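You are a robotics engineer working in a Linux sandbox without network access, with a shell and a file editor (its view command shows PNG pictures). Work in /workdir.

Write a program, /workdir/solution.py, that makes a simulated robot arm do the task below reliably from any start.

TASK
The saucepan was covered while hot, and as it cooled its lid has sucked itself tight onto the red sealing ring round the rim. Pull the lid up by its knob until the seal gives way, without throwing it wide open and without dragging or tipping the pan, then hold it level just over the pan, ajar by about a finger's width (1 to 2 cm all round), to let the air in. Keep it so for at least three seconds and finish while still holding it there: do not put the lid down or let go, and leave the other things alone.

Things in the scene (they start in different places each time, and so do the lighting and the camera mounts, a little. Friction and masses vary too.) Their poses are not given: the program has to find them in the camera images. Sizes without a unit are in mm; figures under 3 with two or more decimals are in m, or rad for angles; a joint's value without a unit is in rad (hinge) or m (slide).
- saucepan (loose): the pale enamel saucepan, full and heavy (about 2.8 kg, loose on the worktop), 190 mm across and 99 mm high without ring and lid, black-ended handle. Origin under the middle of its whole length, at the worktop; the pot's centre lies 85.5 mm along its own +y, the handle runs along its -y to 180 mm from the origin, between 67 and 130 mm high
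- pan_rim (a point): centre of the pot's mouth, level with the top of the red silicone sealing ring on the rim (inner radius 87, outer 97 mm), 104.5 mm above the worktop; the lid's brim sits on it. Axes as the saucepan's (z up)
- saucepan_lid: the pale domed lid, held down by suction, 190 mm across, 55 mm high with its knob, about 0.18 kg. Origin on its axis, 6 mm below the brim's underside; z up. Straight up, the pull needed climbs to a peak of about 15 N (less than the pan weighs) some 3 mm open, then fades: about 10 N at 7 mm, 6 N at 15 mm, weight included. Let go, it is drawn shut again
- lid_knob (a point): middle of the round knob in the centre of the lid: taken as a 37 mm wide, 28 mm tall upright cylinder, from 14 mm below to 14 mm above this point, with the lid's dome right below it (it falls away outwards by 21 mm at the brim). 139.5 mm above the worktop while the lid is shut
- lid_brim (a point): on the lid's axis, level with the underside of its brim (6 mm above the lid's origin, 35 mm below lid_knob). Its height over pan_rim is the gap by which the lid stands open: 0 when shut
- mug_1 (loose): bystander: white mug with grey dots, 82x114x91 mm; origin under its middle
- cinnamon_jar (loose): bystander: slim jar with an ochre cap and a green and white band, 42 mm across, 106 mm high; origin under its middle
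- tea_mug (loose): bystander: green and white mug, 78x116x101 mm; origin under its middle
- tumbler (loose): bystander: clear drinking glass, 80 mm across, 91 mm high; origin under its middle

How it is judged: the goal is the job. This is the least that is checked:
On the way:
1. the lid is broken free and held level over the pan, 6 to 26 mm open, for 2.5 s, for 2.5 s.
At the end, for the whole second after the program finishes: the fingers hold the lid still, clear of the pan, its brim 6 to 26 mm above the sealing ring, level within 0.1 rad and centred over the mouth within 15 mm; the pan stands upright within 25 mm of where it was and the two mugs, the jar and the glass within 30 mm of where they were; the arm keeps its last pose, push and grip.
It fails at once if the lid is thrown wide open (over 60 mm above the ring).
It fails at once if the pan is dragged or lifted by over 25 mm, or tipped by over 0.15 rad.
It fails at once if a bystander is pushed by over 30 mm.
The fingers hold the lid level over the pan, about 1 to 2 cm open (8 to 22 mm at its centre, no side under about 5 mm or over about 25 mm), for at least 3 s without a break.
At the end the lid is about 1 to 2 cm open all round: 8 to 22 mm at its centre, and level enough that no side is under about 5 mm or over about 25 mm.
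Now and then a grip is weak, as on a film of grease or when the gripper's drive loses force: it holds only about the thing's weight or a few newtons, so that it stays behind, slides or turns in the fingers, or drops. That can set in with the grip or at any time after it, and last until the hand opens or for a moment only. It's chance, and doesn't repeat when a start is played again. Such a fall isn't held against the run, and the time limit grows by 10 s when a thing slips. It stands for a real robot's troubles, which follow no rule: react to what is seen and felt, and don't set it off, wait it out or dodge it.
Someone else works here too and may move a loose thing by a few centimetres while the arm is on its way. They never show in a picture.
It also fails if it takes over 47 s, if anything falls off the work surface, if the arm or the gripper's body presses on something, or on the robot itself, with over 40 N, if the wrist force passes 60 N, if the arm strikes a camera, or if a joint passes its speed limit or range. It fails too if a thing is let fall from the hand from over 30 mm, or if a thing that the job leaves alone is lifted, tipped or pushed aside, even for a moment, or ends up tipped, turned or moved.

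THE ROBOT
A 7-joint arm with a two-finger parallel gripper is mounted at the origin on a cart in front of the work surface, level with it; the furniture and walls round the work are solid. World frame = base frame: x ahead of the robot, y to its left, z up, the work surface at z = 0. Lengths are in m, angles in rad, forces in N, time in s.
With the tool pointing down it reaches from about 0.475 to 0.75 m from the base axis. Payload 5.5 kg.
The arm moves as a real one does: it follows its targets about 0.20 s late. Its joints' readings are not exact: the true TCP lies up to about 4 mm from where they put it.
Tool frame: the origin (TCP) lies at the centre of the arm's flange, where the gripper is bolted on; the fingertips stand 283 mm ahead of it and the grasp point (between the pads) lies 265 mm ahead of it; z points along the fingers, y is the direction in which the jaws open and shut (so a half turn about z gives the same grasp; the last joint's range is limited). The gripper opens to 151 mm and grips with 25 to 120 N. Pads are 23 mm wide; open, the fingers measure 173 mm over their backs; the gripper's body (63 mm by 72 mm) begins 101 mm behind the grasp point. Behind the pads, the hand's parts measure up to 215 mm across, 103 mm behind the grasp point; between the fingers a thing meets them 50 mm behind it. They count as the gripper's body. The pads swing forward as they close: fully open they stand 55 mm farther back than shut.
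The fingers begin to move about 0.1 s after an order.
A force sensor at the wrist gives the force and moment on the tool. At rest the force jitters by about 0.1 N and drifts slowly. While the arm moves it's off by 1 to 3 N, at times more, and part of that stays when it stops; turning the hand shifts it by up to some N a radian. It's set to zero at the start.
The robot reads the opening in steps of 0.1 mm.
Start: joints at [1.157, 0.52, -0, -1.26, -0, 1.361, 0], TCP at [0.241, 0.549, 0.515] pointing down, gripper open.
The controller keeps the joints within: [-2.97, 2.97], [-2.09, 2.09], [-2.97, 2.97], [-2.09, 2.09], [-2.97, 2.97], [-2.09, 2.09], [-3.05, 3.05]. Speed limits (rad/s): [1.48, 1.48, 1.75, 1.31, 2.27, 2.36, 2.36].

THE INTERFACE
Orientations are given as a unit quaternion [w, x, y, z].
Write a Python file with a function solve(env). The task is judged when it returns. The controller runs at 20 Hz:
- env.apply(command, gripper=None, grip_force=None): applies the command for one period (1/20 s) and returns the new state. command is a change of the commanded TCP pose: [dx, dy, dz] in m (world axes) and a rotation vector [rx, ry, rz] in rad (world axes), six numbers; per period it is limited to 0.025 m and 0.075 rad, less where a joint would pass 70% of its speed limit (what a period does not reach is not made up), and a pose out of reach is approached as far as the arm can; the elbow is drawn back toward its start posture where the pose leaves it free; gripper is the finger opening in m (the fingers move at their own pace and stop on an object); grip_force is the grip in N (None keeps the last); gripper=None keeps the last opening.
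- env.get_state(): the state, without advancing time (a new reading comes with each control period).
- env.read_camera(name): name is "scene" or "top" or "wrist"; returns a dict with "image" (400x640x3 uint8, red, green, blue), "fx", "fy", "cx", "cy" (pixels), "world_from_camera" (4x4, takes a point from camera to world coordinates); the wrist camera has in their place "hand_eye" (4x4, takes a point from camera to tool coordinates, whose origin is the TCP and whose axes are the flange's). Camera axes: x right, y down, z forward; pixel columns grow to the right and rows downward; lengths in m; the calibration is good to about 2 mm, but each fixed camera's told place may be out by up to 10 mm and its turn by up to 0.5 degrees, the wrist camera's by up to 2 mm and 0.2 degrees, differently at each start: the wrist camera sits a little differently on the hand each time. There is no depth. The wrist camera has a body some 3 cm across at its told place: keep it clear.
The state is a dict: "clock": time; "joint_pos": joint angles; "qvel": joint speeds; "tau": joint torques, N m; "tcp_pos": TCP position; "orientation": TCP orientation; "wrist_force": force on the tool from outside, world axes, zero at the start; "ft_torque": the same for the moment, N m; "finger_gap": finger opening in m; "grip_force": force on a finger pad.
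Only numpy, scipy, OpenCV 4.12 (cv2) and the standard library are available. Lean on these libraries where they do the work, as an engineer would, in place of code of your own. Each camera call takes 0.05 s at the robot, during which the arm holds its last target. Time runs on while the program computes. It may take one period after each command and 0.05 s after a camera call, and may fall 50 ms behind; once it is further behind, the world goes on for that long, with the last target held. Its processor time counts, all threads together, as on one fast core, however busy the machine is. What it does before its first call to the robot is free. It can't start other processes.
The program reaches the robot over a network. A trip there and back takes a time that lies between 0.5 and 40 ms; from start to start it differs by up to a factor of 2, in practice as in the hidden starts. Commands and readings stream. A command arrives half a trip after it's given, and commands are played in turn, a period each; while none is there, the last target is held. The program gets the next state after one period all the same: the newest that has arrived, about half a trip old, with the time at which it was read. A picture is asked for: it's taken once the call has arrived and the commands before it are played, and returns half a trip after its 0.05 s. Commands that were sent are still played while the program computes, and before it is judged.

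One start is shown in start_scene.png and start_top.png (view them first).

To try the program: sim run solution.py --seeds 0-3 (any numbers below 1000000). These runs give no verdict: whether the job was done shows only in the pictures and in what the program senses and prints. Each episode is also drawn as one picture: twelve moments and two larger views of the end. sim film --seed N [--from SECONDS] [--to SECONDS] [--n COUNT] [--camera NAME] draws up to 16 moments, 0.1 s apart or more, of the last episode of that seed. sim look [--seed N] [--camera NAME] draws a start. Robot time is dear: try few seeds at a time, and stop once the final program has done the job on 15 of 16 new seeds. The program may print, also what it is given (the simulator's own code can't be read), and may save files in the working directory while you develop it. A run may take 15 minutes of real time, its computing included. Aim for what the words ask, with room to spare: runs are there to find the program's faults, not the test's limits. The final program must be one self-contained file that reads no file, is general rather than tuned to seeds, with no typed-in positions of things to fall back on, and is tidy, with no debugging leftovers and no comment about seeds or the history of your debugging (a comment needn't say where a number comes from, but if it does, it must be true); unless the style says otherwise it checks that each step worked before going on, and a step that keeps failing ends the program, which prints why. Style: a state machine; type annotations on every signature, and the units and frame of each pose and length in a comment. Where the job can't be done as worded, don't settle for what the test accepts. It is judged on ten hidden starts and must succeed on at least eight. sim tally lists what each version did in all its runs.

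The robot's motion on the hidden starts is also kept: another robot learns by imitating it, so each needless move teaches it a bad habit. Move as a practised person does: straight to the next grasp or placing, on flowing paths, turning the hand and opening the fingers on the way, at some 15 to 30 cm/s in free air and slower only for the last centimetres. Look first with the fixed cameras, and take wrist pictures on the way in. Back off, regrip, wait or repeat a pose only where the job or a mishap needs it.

View /workdir/start_scene.png

View /workdir/start_top.png

```bash
cd /workdir; ls -la; sim --help; sim run --help; sim look --help; sim film --help; nproc; python3 -V
```

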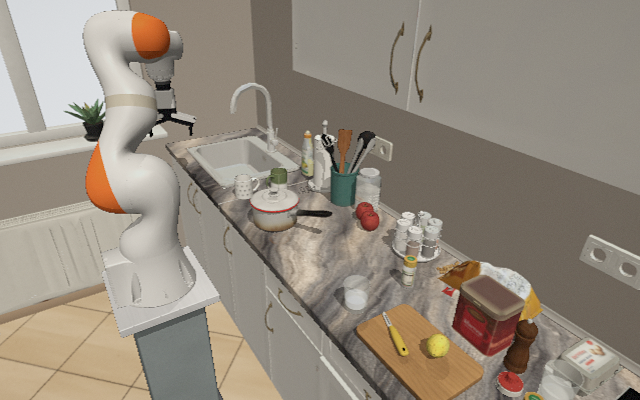

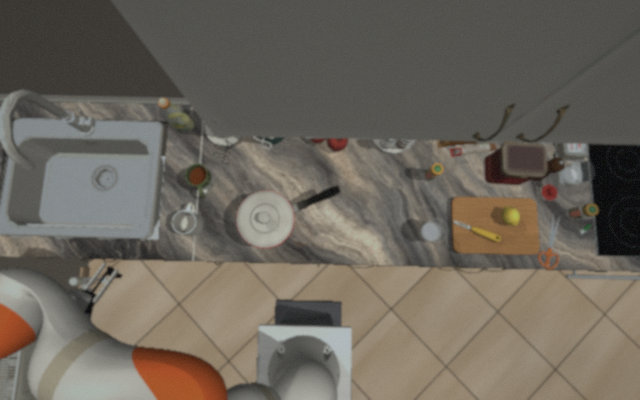

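```text
total 760
drwxr-xr-x  3 agent agent   4096 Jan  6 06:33 .
drwxr-xr-x 23 root  root    4096 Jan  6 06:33 ..
drwxr-xr-x  2 agent agent   4096 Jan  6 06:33 pics
-rw-r--r--  1 agent agent 395317 Jan  1  1970 start_scene.png
-rw-r--r--  1 agent agent 365715 Jan  1  1970 start_top.png
usage: sim [-h] {run,look,film,tally} ...

positional arguments:
  {run,look,film,tally}

options:
  -h, --help            show this help message and exit
usage: sim run [-h] [--seeds SEEDS] [--film] program

positional arguments:
  program

options:
  -h, --help     show this help message and exit
  --seeds SEEDS
  --film
usage: sim look [-h] [--seed SEED] [--camera CAMERA]

options:
  -h, --help       show this help message and exit
  --seed SEED
  --camera CAMERA
usage: sim film [-h] [--seed SEED] [--from START] [--to STOP] [--n N]
                [--camera CAMERA]

options:
  -h, --help       show this help message and exit
  --seed SEED
  --from START
  --to STOP
  --n N
  --camera CAMERA
4
Python 3.13.15
```

```bash
cd /workdir; mkdir -p d; cat > probe.py <<'E'
import numpy as np, pickle, time, os
def solve(env):
    s=env.get_state(); print(s)
    out={'state':s}
    for n in ('scene','top','wrist'):
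        c=env.read_camera(n); out[n]=c
        print(n,{k:(np.round(v,3).tolist()) for k,v in c.items() if k!='image'})
    k=len([f for f in os.listdir('d') if f.startswith('start')])
    pickle.dump(out,open(f'd/start{time.time_ns()}.pkl','wb'))
E
sim run probe.py --seeds 0-3; ls d pics; sim tally
```

```text
seed 0: ran (1.47 s)
  peaks (forces smoothed over 0.04 s; joint_speed as a share of its limit): {'wrist_N': 0.04, 'joint_speed': 0.0}
  printed:
    {'clock': 0.0, 'joint_pos': array([ 1.15699775e+00,  5.20198953e-01,  4.42688576e-06, -1.26019887e+00,
            1.64386211e-09,  1.36119155e+00,  4.33682712e-06]), 'qvel': array([-0.0020145 , -0.0007275 , -0.0014421 ,  0.00028125,  0.00098454,
            0.00409202,  0.00048793]), 'tau': array([-6.82179879e-03, -5.78369036e+01, -4.21198615e-01,  2.73558509e+01,
           -7.02968517e-01, -1.89672322e-02,  8.01314961e-03]), 'tcp_pos': array([0.2412556 , 0.54936828, 0.51520247]), 'orientation': array([-1.81618277e-06,  8.37284495e-01,  5.46767477e-01,  7.67515831e-07]), 'wrist_force': array([0., 0., 0.]), 'ft_torque': array([-0.00186936, -0.00120917, -0.00281181]), 'grip_force': 0.0, 'finger_gap': 0.15078100000000003}
    scene {'fx': 418.213, 'fy': 418.213, 'cx': 313.889, 'cy': 207.4, 'world_from_camera': [[0.845, -0.286, 0.451, -0.13], [-0.533, -0.403, 0.744, -1.177], [-0.031, -0.869, -0.494, 0.868], [0.0, 0.0, 0.0, 1.0]]}
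    top {'fx': 397.854, 'fy': 397.854, 'cx': 313.081, 'cy': 198.833, 'world_from_camera': [[-0.0, -0.984, 0.179, 0.354], [-1.0, -0.0, -0.002, -0.004], [0.002, -0.179, -0.984, 1.401], [0.0, 0.0, 0.0, 1.0]]}
    wrist {'fx': 331.736, 'fy': 331.736, 'cx': 317.384, 'cy': 197.274, 'hand_eye': [[-0.0, -0.95, -0.312, 0.085], [1.0, 0.0, -0.001, 0.002], [0.001, -0.312, 0.95, 0.06], [0.0, 0.0, 0.0, 1.0]]}
seed 1: ran (1.46 s)
  peaks (forces smoothed over 0.04 s; joint_speed as a share of its limit): {'wrist_N': 0.04, 'joint_speed': 0.0}
  printed:
    {'clock': 0.0, 'joint_pos': array([ 1.15700052e+00,  5.20201489e-01,  5.67625556e-07, -1.26020163e+00,
            7.83375035e-07,  1.36119887e+00, -1.13296393e-06]), 'qvel': array([-1.72351404e-03,  1.14929933e-05,  2.35434050e-03,  2.00268904e-03,
            1.23432194e-03,  2.58158977e-03,  1.05801806e-03]), 'tau': array([-5.65149270e-03, -5.78281954e+01, -4.17012271e-01,  2.73662171e+01,
           -6.95211373e-01, -1.56226777e-02,  7.87680280e-03]), 'tcp_pos': array([0.24125511, 0.54936729, 0.51519987]), 'orientation': array([ 2.11425168e-06,  8.37283203e-01,  5.46769455e-01, -4.19631678e-06]), 'wrist_force': array([0., 0., 0.]), 'ft_torque': array([ 0.00277472, -0.00634844,  0.00187825]), 'grip_force': 0.0, 'finger_gap': 0.15078100000000003}
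    scene {'fx': 418.213, 'fy': 418.213, 'cx': 313.889, 'cy': 207.4, 'world_from_camera': [[0.85, -0.262, 0.458, -0.112], [-0.527, -0.417, 0.74, -1.157], [-0.003, -0.87, -0.493, 0.867], [0.0, 0.0, 0.0, 1.0]]}
    top {'fx': 397.854, 'fy': 397.854, 'cx': 313.081, 'cy': 198.833, 'world_from_camera': [[-0.019, -0.988, 0.155, 0.348], [-1.0, 0.019, -0.004, -0.013], [0.001, -0.155, -0.988, 1.393], [0.0, 0.0, 0.0, 1.0]]}
    wrist {'fx': 331.736, 'fy': 331.736, 'cx': 317.384, 'cy': 197.274, 'hand_eye': [[-0.0, -0.95, -0.312, 0.085], [1.0, 0.0, -0.001, 0.002], [0.001, -0.312, 0.95, 0.06], [0.0, 0.0, 0.0, 1.0]]}
seed 2: ran (1.46 s)
  peaks (forces smoothed over 0.04 s; joint_speed as a share of its limit): {'wrist_N': 0.04, 'joint_speed': 0.0}
  printed:
    {'clock': 0.0, 'joint_pos': array([ 1.15700424e+00,  5.20201584e-01,  2.34744762e-06, -1.26019913e+00,
           -2.22739225e-06,  1.36120109e+00,  7.11282832e-07]), 'qvel': array([ 0.00121581,  0.00080543,  0.00139838, -0.00116943,  0.00098868,
            0.00156626,  0.00044292]), 'tau': array([-6.97889785e-03, -5.78361885e+01, -4.30027348e-01,  2.73557560e+01,
           -7.00582816e-01, -1.83762199e-02, -1.40613332e-03]), 'tcp_pos': array([0.24125278, 0.54936859, 0.51520079]), 'orientation': array([ 2.92709121e-06,  8.37282096e-01,  5.46771151e-01, -3.55703143e-06]), 'wrist_force': array([0., 0., 0.]), 'ft_torque': array([ 0.0006988 ,  0.00364571, -0.00198559]), 'grip_force': 0.0, 'finger_gap': 0.15078100000000003}
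    scene {'fx': 418.213, 'fy': 418.213, 'cx': 313.889, 'cy': 207.4, 'world_from_camera': [[0.853, -0.257, 0.454, -0.136], [-0.522, -0.425, 0.74, -1.174], [0.003, -0.868, -0.497, 0.872], [0.0, 0.0, 0.0, 1.0]]}
    top {'fx': 397.854, 'fy': 397.854, 'cx': 313.081, 'cy': 198.833, 'world_from_camera': [[-0.03, -0.984, 0.176, 0.338], [-1.0, 0.031, 0.004, -0.023], [-0.009, -0.176, -0.984, 1.427], [0.0, 0.0, 0.0, 1.0]]}
    wrist {'fx': 331.736, 'fy': 331.736, 'cx': 317.384, 'cy': 197.274, 'hand_eye': [[-0.0, -0.95, -0.312, 0.085], [1.0, 0.0, -0.001, 0.002], [0.001, -0.312, 0.95, 0.06], [0.0, 0.0, 0.0, 1.0]]}
seed 3: ran (1.46 s)
  peaks (forces smoothed over 0.04 s; joint_speed as a share of its limit): {'wrist_N': 0.04, 'joint_speed': 0.0}
  printed:
    {'clock': 0.0, 'joint_pos': array([ 1.15700156e+00,  5.20201086e-01, -4.16525507e-07, -1.26019945e+00,
            4.50788119e-06,  1.36119742e+00,  1.58389453e-06]), 'qvel': array([ 1.77123602e-04,  1.19815530e-03, -1.86805291e-04, -7.06128134e-04,
            2.46224185e-05, -1.39586966e-04,  1.83420741e-04]), 'tau': array([ 1.86218359e-03, -5.78324698e+01, -4.25480899e-01,  2.73478032e+01,
           -7.00809213e-01, -1.33217686e-02,  9.69423903e-03]), 'tcp_pos': array([0.24125475, 0.54936808, 0.51520097]), 'orientation': array([-3.11448827e-07,  8.37284107e-01,  5.46768072e-01, -3.36580747e-06]), 'wrist_force': array([0., 0., 0.]), 'ft_torque': array([-0.0018467 , -0.00256725, -0.00392576]), 'grip_force': 0.0, 'finger_gap': 0.15078100000000003}
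    scene {'fx': 418.213, 'fy': 418.213, 'cx': 313.889, 'cy': 207.4, 'world_from_camera': [[0.864, -0.23, 0.447, -0.125], [-0.502, -0.44, 0.745, -1.161], [0.025, -0.868, -0.496, 0.877], [0.0, 0.0, 0.0, 1.0]]}
    top {'fx': 397.854, 'fy': 397.854, 'cx': 313.081, 'cy': 198.833, 'world_from_camera': [[-0.012, -0.987, 0.162, 0.353], [-1.0, 0.012, 0.001, -0.023], [-0.003, -0.162, -0.987, 1.421], [0.0, 0.0, 0.0, 1.0]]}
    wrist {'fx': 331.736, 'fy': 331.736, 'cx': 317.384, 'cy': 197.274, 'hand_eye': [[-0.0, -0.95, -0.312, 0.085], [1.0, 0.0, -0.001, 0.002], [0.001, -0.312, 0.95, 0.06], [0.0, 0.0, 0.0, 1.0]]}
4 run
d:
start1799217236634329947.pkl
start1799217236987251589.pkl
start1799217237099063418.pkl
start1799217237340529677.pkl

pics:
version 1, probe.py: 4 runs, on seeds 0-3; peak wrist force 0 N, highest fall 0 mm, largest shift of a thing to be left alone 0 mm
The program as it stands hasn't run.
```

```bash
cd /workdir; for s in 4 5 6 7 8 9 10 11; do sim look --seed $s --camera top; done; sim look --seed 0 --camera wrist; ls pics; cat > v.py <<'E'
import pickle,glob,cv2,numpy as np
R=[]
for f in sorted(glob.glob('d/start*.pkl')):
    d=pickle.load(open(f,'rb'))
    R.append(np.hstack([d[n]['image'][...,::-1] for n in('scene','top','wrist')]))
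cv2.imwrite('m.png',np.vstack(R))
E
python3 v.py
```

View /workdir/m.png

```text
picture: /workdir/pics/look_1.png
picture: /workdir/pics/look_2.png
picture: /workdir/pics/look_3.png
picture: /workdir/pics/look_4.png
picture: /workdir/pics/look_5.png
picture: /workdir/pics/look_6.png
picture: /workdir/pics/look_7.png
picture: /workdir/pics/look_8.png
picture: /workdir/pics/look_9.png
look_1.png
look_2.png
look_3.png
look_4.png
look_5.png
look_6.png
look_7.png
look_8.png
look_9.png
```

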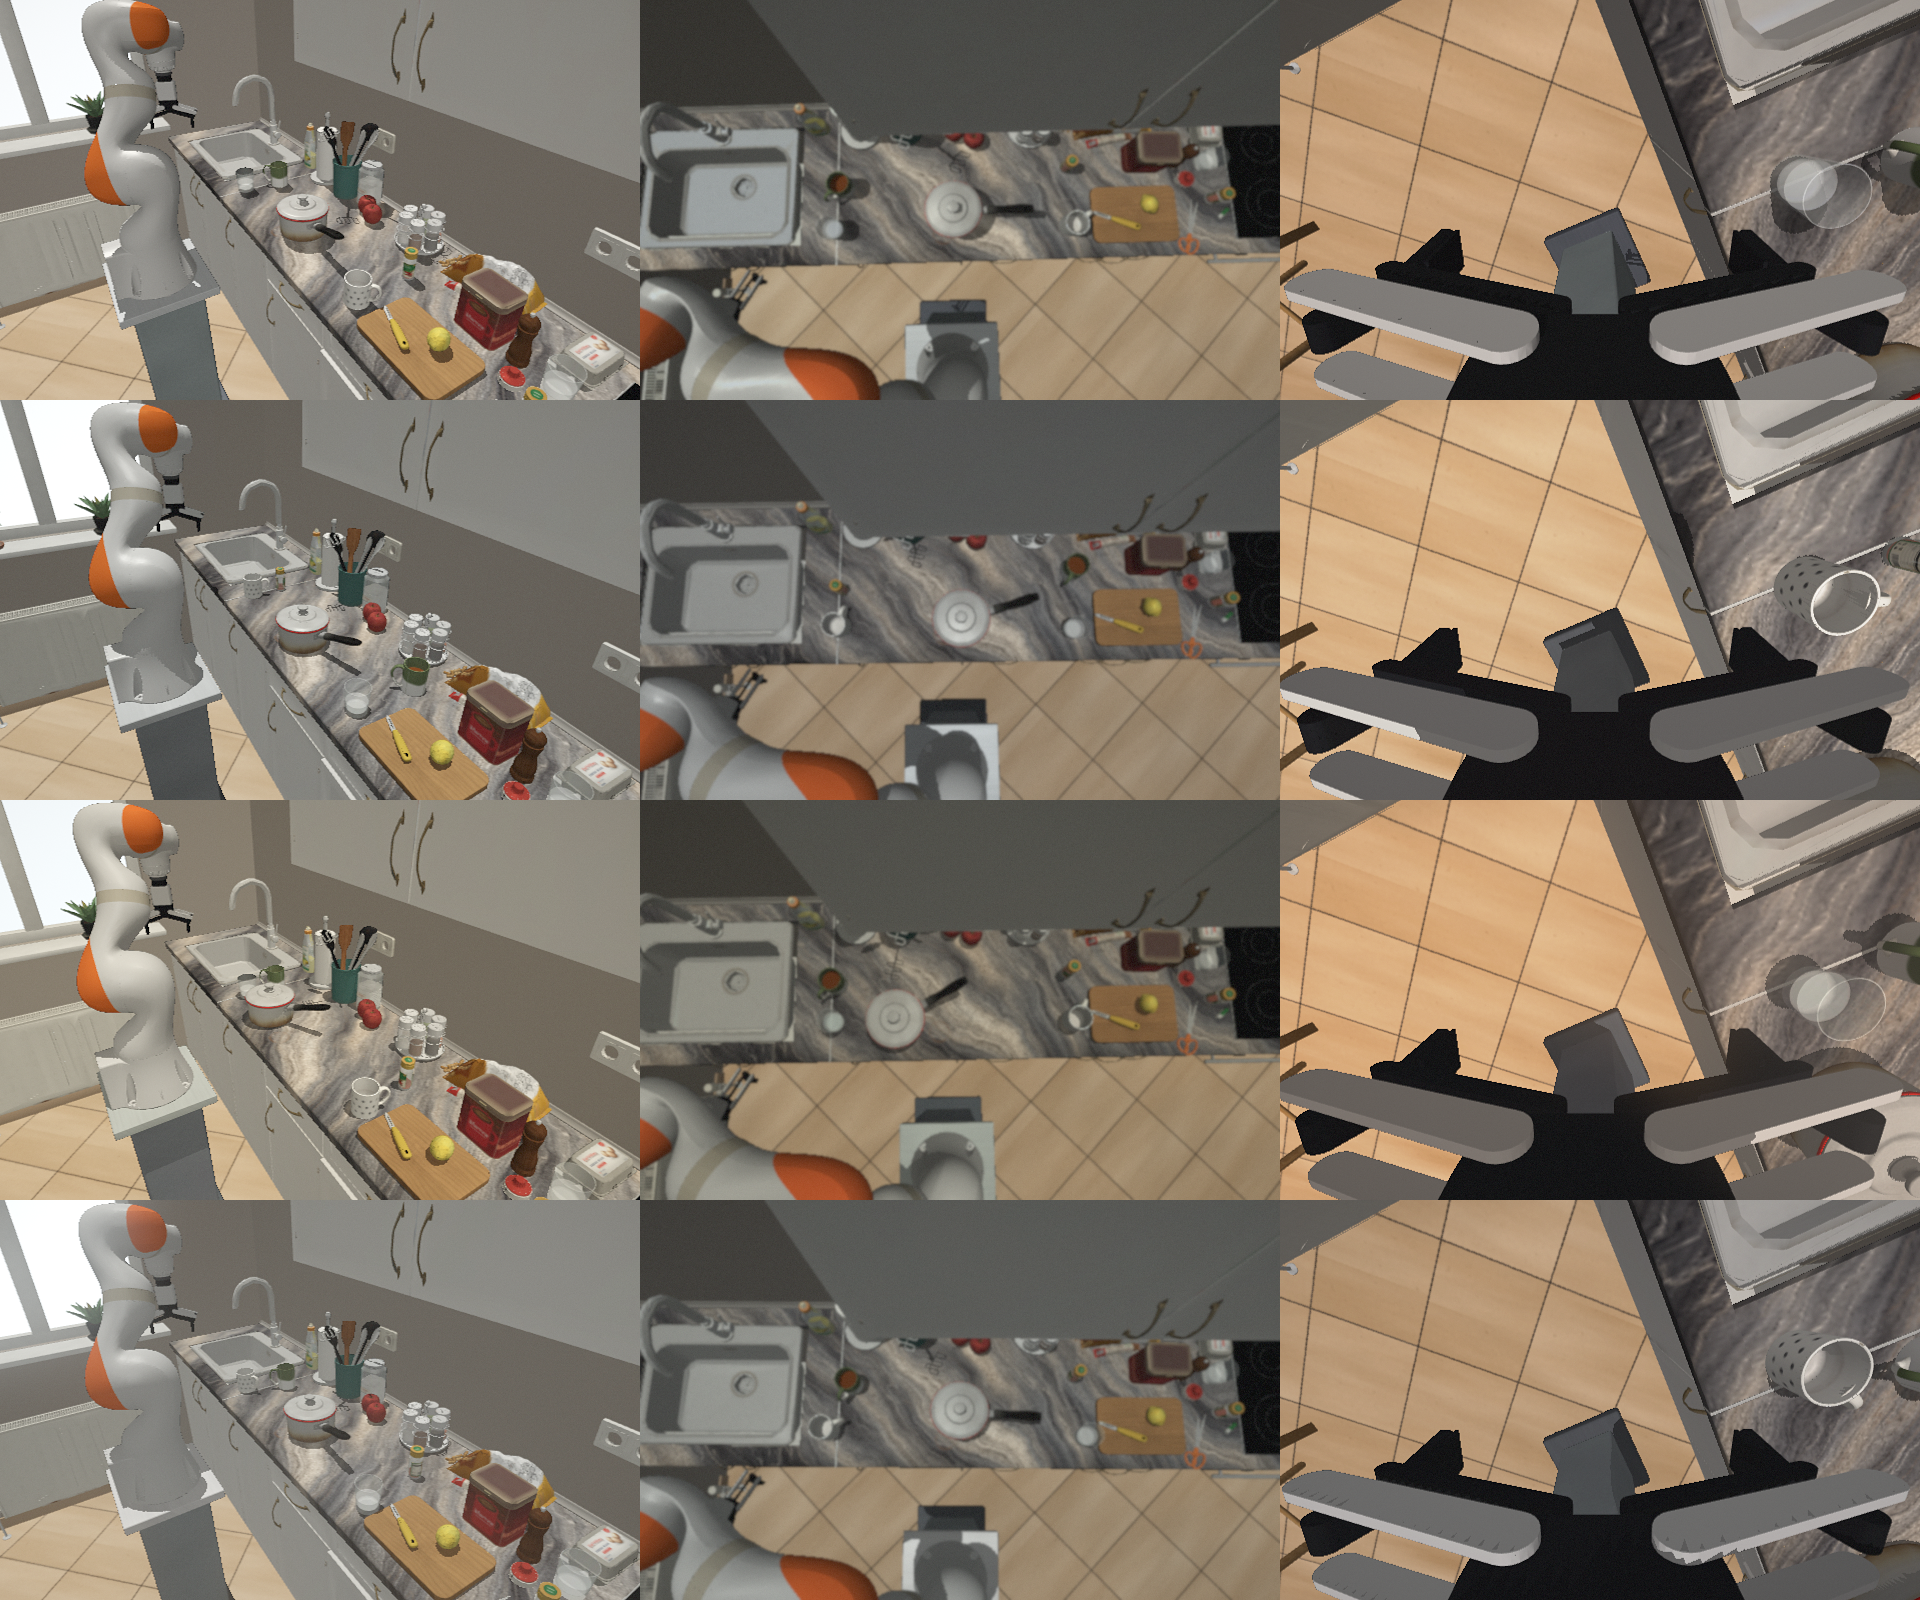

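```bash
cd /workdir; cat > v.py <<'E'
import pickle,glob,cv2,numpy as np
R=[]
for f,(a,b) in zip(sorted(glob.glob('d/start*.pkl')),[((305,215),(315,208)),((305,225),(322,217)),((272,202),(255,218)),((310,218),(320,210))]):
    d=pickle.load(open(f,'rb'))
    R.append(np.vstack([cv2.resize(d[n]['image'][c[1]-40:c[1]+40,c[0]-40:c[0]+40,::-1],None,fx=6,fy=6,interpolation=cv2.INTER_NEAREST) for n,c in(('scene',a),('top',b))]))
cv2.imwrite('m.png',np.hstack(R))
L=[cv2.imread(f'pics/look_{i}.png') for i in range(1,10)]
print([l.shape for l in L])
cv2.imwrite('m2.png',np.vstack([np.hstack(L[i:i+3]) for i in (0,3,6)]))
E
python3 v.py
```

View /workdir/m.png

View /workdir/m2.png

```text
[(400, 640, 3), (400, 640, 3), (400, 640, 3), (400, 640, 3), (400, 640, 3), (400, 640, 3), (400, 640, 3), (400, 640, 3), (400, 640, 3)]
```

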